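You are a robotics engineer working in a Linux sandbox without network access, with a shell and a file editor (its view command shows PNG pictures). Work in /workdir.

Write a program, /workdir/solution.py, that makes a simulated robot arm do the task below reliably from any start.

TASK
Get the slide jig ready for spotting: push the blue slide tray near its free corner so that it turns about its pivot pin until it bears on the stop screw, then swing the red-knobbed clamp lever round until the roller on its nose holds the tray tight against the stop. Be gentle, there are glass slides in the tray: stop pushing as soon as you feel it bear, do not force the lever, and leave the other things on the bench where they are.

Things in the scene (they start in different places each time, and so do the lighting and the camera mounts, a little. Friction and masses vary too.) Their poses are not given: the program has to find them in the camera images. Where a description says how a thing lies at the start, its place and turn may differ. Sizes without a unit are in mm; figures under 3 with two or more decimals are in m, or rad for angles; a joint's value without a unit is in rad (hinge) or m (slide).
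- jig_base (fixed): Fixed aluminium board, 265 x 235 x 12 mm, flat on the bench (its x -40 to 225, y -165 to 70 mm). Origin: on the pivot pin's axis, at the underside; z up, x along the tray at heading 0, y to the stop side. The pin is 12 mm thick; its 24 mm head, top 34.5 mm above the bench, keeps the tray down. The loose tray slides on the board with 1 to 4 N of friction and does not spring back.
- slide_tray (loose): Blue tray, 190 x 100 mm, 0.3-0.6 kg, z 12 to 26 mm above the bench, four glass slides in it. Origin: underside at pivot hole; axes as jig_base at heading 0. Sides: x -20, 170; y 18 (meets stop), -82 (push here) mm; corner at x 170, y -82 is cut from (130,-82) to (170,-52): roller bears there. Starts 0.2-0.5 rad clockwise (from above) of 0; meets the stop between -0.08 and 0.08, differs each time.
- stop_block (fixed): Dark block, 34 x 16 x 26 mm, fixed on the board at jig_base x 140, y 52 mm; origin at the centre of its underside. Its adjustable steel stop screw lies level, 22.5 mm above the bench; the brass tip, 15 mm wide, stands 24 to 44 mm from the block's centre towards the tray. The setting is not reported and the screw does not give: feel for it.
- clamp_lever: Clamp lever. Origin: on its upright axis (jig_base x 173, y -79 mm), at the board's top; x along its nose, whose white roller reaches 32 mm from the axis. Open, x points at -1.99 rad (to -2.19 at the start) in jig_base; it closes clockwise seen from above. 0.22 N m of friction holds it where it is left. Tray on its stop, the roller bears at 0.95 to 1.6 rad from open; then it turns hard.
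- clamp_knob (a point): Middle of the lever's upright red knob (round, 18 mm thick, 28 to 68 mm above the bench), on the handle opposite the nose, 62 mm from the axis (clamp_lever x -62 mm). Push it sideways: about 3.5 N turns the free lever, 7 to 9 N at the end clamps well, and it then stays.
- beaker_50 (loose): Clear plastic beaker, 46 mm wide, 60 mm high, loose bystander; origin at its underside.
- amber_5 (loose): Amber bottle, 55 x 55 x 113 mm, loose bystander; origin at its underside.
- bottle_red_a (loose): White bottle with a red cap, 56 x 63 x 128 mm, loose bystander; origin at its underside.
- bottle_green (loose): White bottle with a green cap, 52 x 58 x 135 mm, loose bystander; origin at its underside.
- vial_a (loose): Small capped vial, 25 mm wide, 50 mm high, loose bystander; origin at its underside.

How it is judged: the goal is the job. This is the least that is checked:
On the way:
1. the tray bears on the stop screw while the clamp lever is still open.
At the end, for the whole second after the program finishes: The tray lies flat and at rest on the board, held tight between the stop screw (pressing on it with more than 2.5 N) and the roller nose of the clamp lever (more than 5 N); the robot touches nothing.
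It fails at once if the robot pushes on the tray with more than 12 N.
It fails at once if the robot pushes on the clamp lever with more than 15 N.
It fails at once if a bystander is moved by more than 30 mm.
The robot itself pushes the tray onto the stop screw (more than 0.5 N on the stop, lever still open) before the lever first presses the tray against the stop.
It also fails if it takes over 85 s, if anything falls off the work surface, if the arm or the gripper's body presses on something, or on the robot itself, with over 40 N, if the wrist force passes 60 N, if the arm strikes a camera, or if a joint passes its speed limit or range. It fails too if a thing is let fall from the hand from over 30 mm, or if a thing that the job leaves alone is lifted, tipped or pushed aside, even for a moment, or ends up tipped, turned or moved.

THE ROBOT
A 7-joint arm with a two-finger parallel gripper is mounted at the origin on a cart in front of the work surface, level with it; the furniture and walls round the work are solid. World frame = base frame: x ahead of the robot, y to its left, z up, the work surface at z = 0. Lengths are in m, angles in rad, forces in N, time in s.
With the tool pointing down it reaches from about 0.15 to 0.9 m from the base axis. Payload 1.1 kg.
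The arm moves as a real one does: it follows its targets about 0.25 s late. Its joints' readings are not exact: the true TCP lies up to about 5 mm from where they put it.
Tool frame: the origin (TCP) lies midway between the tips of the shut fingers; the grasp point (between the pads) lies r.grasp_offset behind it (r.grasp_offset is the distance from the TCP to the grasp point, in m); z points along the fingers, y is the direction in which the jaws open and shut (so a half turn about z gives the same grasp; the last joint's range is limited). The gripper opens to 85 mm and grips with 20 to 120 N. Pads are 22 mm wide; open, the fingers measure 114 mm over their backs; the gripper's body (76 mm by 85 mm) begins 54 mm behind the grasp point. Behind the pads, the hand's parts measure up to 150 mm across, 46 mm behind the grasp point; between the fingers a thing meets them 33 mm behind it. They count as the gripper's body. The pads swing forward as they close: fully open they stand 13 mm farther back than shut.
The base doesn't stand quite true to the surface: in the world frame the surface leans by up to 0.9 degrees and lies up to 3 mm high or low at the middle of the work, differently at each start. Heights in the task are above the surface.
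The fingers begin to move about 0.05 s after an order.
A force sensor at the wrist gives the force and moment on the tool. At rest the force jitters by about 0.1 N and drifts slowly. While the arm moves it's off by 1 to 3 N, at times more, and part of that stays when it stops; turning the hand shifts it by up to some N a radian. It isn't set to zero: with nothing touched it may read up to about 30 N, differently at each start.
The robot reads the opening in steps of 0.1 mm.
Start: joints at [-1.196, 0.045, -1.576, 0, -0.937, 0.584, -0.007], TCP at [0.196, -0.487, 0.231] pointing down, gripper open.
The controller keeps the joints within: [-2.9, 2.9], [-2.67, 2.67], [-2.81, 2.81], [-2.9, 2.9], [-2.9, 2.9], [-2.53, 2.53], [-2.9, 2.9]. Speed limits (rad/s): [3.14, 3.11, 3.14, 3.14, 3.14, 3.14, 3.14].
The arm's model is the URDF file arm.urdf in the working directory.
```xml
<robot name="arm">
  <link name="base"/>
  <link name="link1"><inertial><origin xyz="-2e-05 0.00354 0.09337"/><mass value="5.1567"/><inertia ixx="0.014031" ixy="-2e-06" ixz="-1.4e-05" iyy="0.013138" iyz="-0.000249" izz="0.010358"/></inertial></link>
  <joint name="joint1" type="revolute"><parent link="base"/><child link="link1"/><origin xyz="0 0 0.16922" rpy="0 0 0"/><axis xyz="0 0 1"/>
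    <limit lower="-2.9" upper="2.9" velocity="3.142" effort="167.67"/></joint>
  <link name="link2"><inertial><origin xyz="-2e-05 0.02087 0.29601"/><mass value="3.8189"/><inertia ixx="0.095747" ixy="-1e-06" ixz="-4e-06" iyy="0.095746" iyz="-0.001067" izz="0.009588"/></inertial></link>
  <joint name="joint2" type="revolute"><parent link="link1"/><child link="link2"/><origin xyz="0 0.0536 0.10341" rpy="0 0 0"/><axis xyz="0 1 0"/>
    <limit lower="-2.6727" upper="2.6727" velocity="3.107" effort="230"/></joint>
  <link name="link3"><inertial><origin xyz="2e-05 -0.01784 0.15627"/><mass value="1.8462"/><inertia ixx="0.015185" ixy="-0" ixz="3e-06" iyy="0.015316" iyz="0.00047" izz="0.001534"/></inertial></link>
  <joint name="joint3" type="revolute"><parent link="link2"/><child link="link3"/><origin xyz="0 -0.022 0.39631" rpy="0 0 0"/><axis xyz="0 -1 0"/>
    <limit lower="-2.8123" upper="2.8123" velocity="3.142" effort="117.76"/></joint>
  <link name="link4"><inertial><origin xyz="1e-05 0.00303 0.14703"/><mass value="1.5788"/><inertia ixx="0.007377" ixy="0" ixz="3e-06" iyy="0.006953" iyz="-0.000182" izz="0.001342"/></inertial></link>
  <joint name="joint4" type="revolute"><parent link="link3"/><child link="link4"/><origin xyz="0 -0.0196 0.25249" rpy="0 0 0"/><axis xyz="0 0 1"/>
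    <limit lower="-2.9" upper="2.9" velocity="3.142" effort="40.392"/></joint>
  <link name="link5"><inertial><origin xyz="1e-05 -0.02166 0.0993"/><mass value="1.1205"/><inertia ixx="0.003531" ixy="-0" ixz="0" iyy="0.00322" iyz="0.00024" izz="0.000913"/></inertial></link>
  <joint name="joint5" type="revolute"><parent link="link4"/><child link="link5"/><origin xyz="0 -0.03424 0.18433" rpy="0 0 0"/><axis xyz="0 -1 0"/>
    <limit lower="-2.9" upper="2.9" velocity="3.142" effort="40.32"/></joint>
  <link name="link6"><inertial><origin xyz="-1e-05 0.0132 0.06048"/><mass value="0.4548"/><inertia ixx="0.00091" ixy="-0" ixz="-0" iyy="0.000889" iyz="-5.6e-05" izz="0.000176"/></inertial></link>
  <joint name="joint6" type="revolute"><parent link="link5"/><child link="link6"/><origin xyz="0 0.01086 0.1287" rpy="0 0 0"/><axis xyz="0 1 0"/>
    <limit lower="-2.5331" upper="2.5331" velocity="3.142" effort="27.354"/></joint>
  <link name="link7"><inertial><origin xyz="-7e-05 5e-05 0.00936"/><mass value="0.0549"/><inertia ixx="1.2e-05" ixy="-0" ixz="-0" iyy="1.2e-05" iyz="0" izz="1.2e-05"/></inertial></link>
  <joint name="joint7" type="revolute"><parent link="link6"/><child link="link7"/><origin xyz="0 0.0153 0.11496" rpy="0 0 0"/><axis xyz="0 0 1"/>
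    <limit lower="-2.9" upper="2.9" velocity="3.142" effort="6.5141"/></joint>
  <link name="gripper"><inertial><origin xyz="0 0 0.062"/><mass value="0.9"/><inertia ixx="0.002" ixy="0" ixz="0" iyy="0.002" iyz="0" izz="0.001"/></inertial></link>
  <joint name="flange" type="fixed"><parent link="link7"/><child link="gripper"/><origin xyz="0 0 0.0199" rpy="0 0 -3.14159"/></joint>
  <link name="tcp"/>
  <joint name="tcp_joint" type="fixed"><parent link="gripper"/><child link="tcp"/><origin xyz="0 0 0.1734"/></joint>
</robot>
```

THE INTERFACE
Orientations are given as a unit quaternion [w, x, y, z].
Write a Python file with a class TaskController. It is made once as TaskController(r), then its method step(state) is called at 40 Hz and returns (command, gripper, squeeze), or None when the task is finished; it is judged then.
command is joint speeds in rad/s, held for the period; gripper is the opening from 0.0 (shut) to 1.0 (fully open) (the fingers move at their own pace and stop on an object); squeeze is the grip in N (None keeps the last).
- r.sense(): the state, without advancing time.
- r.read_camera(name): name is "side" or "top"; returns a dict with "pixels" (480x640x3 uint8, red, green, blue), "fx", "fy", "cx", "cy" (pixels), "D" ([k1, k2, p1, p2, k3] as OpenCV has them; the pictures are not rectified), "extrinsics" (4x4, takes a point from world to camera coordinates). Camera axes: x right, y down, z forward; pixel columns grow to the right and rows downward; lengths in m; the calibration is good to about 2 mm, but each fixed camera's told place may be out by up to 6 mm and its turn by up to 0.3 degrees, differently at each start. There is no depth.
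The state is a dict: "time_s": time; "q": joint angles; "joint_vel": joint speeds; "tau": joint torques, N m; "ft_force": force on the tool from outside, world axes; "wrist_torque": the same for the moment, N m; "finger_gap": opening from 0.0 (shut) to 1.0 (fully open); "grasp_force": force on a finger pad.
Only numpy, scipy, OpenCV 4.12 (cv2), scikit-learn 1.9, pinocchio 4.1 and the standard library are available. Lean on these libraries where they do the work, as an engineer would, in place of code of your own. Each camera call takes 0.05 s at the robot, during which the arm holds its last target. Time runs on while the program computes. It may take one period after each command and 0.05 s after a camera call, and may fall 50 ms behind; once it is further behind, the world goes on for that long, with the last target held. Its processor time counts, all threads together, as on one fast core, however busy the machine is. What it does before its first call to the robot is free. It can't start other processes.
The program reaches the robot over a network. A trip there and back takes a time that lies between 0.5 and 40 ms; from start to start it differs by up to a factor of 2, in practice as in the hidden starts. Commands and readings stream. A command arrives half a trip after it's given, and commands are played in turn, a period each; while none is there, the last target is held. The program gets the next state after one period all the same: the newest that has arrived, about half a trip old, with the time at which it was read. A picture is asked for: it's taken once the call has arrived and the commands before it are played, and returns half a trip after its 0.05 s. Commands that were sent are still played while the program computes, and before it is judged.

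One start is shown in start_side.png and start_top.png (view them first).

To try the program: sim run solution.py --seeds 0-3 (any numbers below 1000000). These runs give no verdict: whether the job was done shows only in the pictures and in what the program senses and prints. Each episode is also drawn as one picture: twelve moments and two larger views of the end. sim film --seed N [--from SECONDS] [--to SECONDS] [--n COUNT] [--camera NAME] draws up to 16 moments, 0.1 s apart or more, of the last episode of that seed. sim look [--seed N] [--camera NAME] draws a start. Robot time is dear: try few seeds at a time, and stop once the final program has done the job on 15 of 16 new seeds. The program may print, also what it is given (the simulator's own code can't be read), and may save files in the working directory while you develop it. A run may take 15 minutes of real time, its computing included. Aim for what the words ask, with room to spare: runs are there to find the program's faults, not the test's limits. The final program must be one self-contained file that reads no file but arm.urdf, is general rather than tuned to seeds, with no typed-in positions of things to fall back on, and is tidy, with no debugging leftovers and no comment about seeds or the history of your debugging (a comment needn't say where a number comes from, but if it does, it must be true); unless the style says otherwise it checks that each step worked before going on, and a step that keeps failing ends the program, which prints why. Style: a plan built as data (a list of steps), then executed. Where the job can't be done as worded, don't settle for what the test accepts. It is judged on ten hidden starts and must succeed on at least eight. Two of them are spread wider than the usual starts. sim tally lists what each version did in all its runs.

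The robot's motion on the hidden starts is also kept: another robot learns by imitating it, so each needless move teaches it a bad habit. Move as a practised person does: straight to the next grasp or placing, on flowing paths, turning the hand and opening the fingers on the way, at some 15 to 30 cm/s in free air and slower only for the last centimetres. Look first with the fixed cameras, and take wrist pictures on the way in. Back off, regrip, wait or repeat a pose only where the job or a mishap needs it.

View /workdir/start_side.png

View /workdir/start_top.png

```bash
cd /workdir; ls -la; sim --help; sim run --help; sim look --help; sim film --help; nproc; cat arm.urdf | head -20
```

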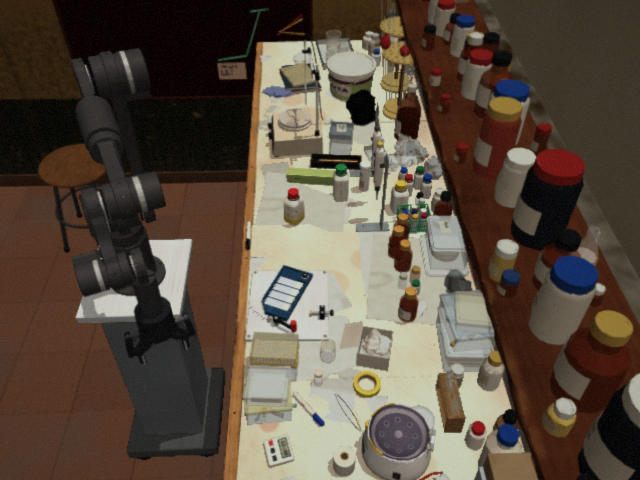

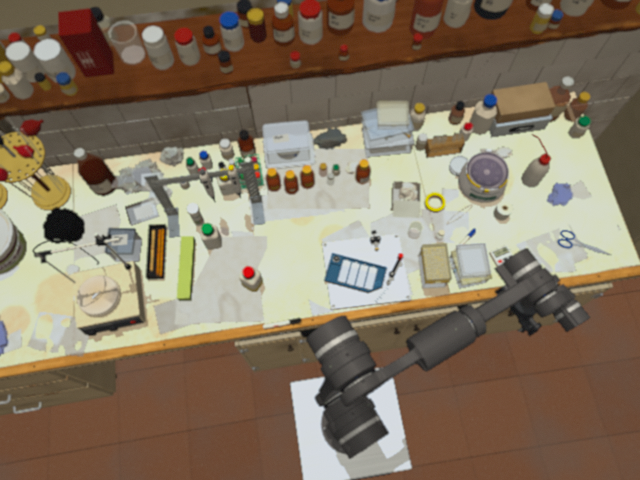

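```text
total 944
drwxr-xr-x  3 agent agent   4096 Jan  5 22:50 .
drwxr-xr-x 23 root  root    4096 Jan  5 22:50 ..
-rw-r--r--  1 agent agent   3468 Jan  1  1970 arm.urdf
drwxr-xr-x  2 agent agent   4096 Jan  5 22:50 pics
-rw-r--r--  1 agent agent 508444 Jan  1  1970 start_side.png
-rw-r--r--  1 agent agent 434874 Jan  1  1970 start_top.png
usage: sim [-h] {run,look,film,tally} ...

positional arguments:
  {run,look,film,tally}

options:
  -h, --help            show this help message and exit
usage: sim run [-h] [--seeds SEEDS] [--film] program

positional arguments:
  program

options:
  -h, --help     show this help message and exit
  --seeds SEEDS
  --film
usage: sim look [-h] [--seed SEED] [--camera CAMERA]

options:
  -h, --help       show this help message and exit
  --seed SEED
  --camera CAMERA
usage: sim film [-h] [--seed SEED] [--from START] [--to STOP] [--n N]
                [--camera CAMERA]

options:
  -h, --help       show this help message and exit
  --seed SEED
  --from START
  --to STOP
  --n N
  --camera CAMERA
4
<robot name="arm">
  <link name="base"/>
  <link name="link1"><inertial><origin xyz="-2e-05 0.00354 0.09337"/><mass value="5.1567"/><inertia ixx="0.014031" ixy="-2e-06" ixz="-1.4e-05" iyy="0.013138" iyz="-0.000249" izz="0.010358"/></inertial></link>
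  <joint name="joint1" type="revolute"><parent link="base"/><child link="link1"/><origin xyz="0 0 0.16922" rpy="0 0 0"/><axis xyz="0 0 1"/>
    <limit lower="-2.9" upper="2.9" velocity="3.142" effort="167.67"/></joint>
  <link name="link2"><inertial><origin xyz="-2e-05 0.02087 0.29601"/><mass value="3.8189"/><inertia ixx="0.095747" ixy="-1e-06" ixz="-4e-06" iyy="0.095746" iyz="-0.001067" izz="0.009588"/></inertial></link>
  <joint name="joint2" type="revolute"><parent link="link1"/><child link="link2"/><origin xyz="0 0.0536 0.10341" rpy="0 0 0"/><axis xyz="0 1 0"/>
    <limit lower="-2.6727" upper="2.6727" velocity="3.107" effort="230"/></joint>
  <link name="link3"><inertial><origin xyz="2e-05 -0.01784 0.15627"/><mass value="1.8462"/><inertia ixx="0.015185" ixy="-0" ixz="3e-06" iyy="0.015316" iyz="0.00047" izz="0.001534"/></inertial></link>
  <joint name="joint3" type="revolute"><parent link="link2"/><child link="link3"/><origin xyz="0 -0.022 0.39631" rpy="0 0 0"/><axis xyz="0 -1 0"/>
    <limit lower="-2.8123" upper="2.8123" velocity="3.142" effort="117.76"/></joint>
  <link name="link4"><inertial><origin xyz="1e-05 0.00303 0.14703"/><mass value="1.5788"/><inertia ixx="0.007377" ixy="0" ixz="3e-06" iyy="0.006953" iyz="-0.000182" izz="0.001342"/></inertial></link>
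  <joint name="joint4" type="revolute"><parent link="link3"/><child link="link4"/><origin xyz="0 -0.0196 0.25249" rpy="0 0 0"/><axis xyz="0 0 1"/>
    <limit lower="-2.9" upper="2.9" velocity="3.142" effort="40.392"/></joint>
  <link name="link5"><inertial><origin xyz="1e-05 -0.02166 0.0993"/><mass value="1.1205"/><inertia ixx="0.003531" ixy="-0" ixz="0" iyy="0.00322" iyz="0.00024" izz="0.000913"/></inertial></link>
  <joint name="joint5" type="revolute"><parent link="link4"/><child link="link5"/><origin xyz="0 -0.03424 0.18433" rpy="0 0 0"/><axis xyz="0 -1 0"/>
    <limit lower="-2.9" upper="2.9" velocity="3.142" effort="40.32"/></joint>
  <link name="link6"><inertial><origin xyz="-1e-05 0.0132 0.06048"/><mass value="0.4548"/><inertia ixx="0.00091" ixy="-0" ixz="-0" iyy="0.000889" iyz="-5.6e-05" izz="0.000176"/></inertial></link>
  <joint name="joint6" type="revolute"><parent link="link5"/><child link="link6"/><origin xyz="0 0.01086 0.1287" rpy="0 0 0"/><axis xyz="0 1 0"/>
    <limit lower="-2.5331" upper="2.5331" velocity="3.142" effort="27.354"/></joint>
```

```bash
cd /workdir; sim look --seed 1; sim look --seed 2 --camera top; ls pics; sim tally
python -c "
import cv2
a=cv2.imread('start_top.png')[215:325,305:455];b=cv2.imread('start_side.png')[250:360,220:370]
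import numpy as np
cv2.imwrite('pics/z.png',np.vstack([cv2.resize(x,None,fx=7,fy=7,interpolation=cv2.INTER_CUBIC) for x in (a,b)]))"
```

View /workdir/pics/z.png

```text
picture: /workdir/pics/look_1.png
picture: /workdir/pics/look_2.png
look_1.png
look_2.png
no runs yet
```

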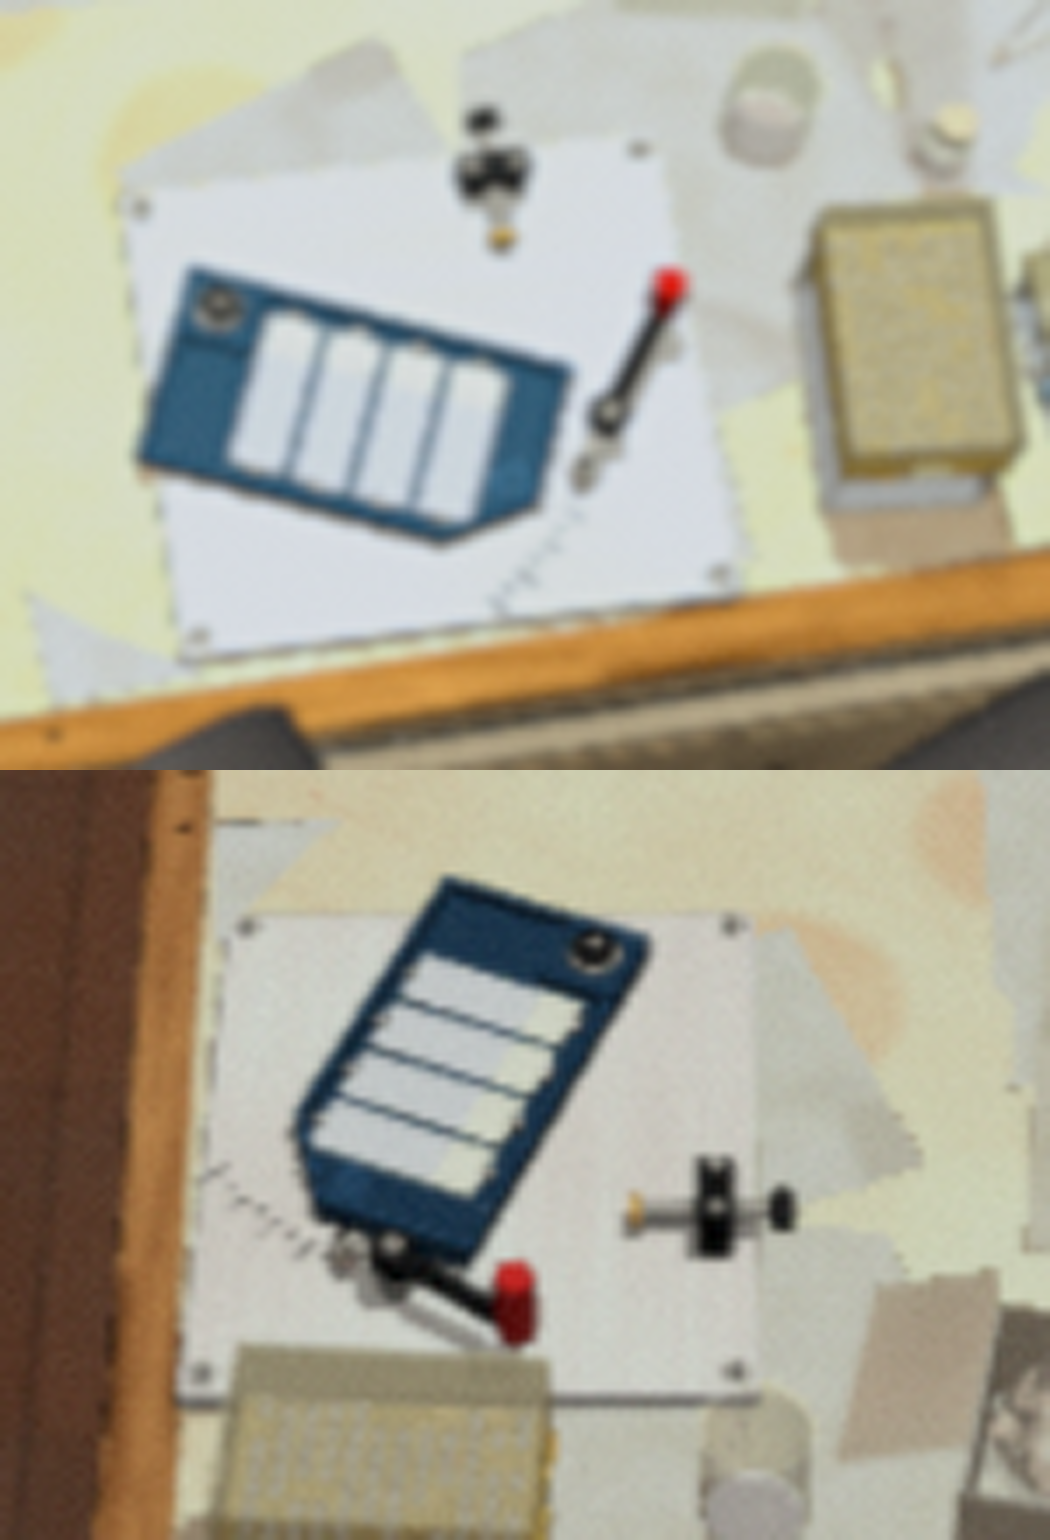

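View /workdir/pics/look_1.png

```bash
cd /workdir; mkdir -p dev data; cat > dev/grab.py <<'E'
import pickle, os, numpy as np
class TaskController:
    def __init__(s, r):
        d={n:r.read_camera(n) for n in ("top","side")}
        d['state']=r.sense()
        k=int(d['top']['pixels'].astype(np.int64).sum()%100000)
        pickle.dump(d,open(f'data/g{k}.pkl','wb'))
        np.set_printoptions(precision=4,suppress=True)
        print('id',k,r.grasp_offset)
        for n in ("top","side"):
            c=d[n]; print(n,c['fx'],c['cx'],c['cy'],c['D'],np.linalg.inv(c['extrinsics'])[:3,3])
    def step(s,st): return None
E
time sim run dev/grab.py --seeds 0-7; ls data
```

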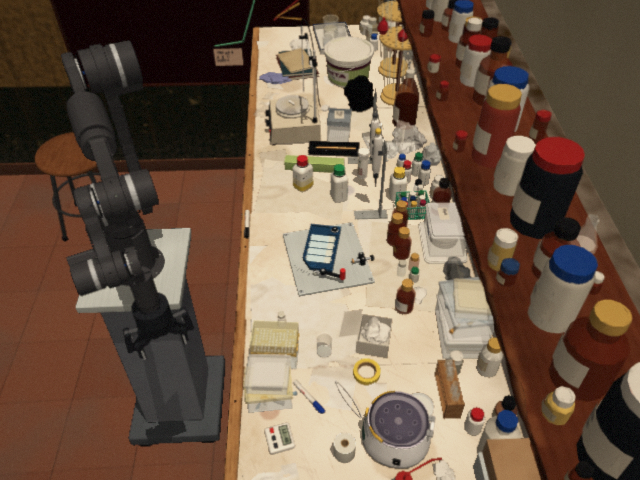

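```text
seed 0: ran (1.43 s)
  peaks (forces smoothed over 0.04 s; joint_speed as a share of its limit): {'wrist_N': 0.05, 'joint_speed': 0.0}
  printed:
    id 9635 0.0187
    top 586.0398502757946 316.82788509827645 234.4700358515867 [0.0643 0.     0.     0.     0.    ] [-0.1029  0.0992  1.8544]
    side 608.7238326063764 318.20275095238117 246.57882242555453 [0.0718 0.     0.     0.     0.    ] [ 0.5044 -1.3206  1.3727]
seed 1: ran (1.42 s)
  peaks (forces smoothed over 0.04 s; joint_speed as a share of its limit): {'wrist_N': 0.02, 'joint_speed': 0.0}
  printed:
    id 61255 0.0187
    top 586.0398502757946 316.82788509827645 234.4700358515867 [0.0643 0.     0.     0.     0.    ] [-0.0806  0.1055  1.8545]
    side 608.7238326063764 318.20275095238117 246.57882242555453 [0.0718 0.     0.     0.     0.    ] [ 0.539  -1.3029  1.4059]
seed 2: ran (1.42 s)
  peaks (forces smoothed over 0.04 s; joint_speed as a share of its limit): {'wrist_N': 0.02, 'joint_speed': 0.0}
  printed:
    id 43158 0.0187
    top 586.0398502757946 316.82788509827645 234.4700358515867 [0.0643 0.     0.     0.     0.    ] [-0.1223  0.077   1.8735]
    side 608.7238326063764 318.20275095238117 246.57882242555453 [0.0718 0.     0.     0.     0.    ] [ 0.523  -1.3236  1.3847]
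seed 3: ran (1.43 s)
  peaks (forces smoothed over 0.04 s; joint_speed as a share of its limit): {'wrist_N': 0.03, 'joint_speed': 0.0}
  printed:
    id 98686 0.0187
    top 586.0398502757946 316.82788509827645 234.4700358515867 [0.0643 0.     0.     0.     0.    ] [-0.1298  0.088   1.8578]
    side 608.7238326063764 318.20275095238117 246.57882242555453 [0.0718 0.     0.     0.     0.    ] [ 0.4829 -1.3176  1.3867]
seed 4: ran (1.42 s)
  peaks (forces smoothed over 0.04 s; joint_speed as a share of its limit): {'wrist_N': 0.05, 'joint_speed': 0.0}
  printed:
    id 51282 0.0187
    top 586.0398502757946 316.82788509827645 234.4700358515867 [0.0643 0.     0.     0.     0.    ] [-0.0851  0.1071  1.8516]
    side 608.7238326063764 318.20275095238117 246.57882242555453 [0.0718 0.     0.     0.     0.    ] [ 0.523  -1.2991  1.4119]
seed 5: ran (1.43 s)
  peaks (forces smoothed over 0.04 s; joint_speed as a share of its limit): {'wrist_N': 0.05, 'joint_speed': 0.0}
  printed:
    id 40093 0.0187
    top 586.0398502757946 316.82788509827645 234.4700358515867 [0.0643 0.     0.     0.     0.    ] [-0.1265  0.0782  1.8732]
    side 608.7238326063764 318.20275095238117 246.57882242555453 [0.0718 0.     0.     0.     0.    ] [ 0.5329 -1.3321  1.372 ]
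seed 6: ran (1.42 s)
  peaks (forces smoothed over 0.04 s; joint_speed as a share of its limit): {'wrist_N': 0.02, 'joint_speed': 0.0}
  printed:
    id 1580 0.0187
    top 586.0398502757946 316.82788509827645 234.4700358515867 [0.0643 0.     0.     0.     0.    ] [-0.0991  0.0788  1.8838]
    side 608.7238326063764 318.20275095238117 246.57882242555453 [0.0718 0.     0.     0.     0.    ] [ 0.5219 -1.3178  1.4049]
seed 7: ran (1.42 s)
  peaks (forces smoothed over 0.04 s; joint_speed as a share of its limit): {'wrist_N': 0.02, 'joint_speed': 0.0}
  printed:
    id 89199 0.0187
    top 586.0398502757946 316.82788509827645 234.4700358515867 [0.0643 0.     0.     0.     0.    ] [-0.1152  0.0905  1.8407]
    side 608.7238326063764 318.20275095238117 246.57882242555453 [0.0718 0.     0.     0.     0.    ] [ 0.4962 -1.3447  1.3597]
8 run
g1580.pkl
g40093.pkl
g43158.pkl
g51282.pkl
g61255.pkl
g89199.pkl
g9635.pkl
g98686.pkl

real	0m10.472s
user	0m0.025s
sys	0m0.004s
```

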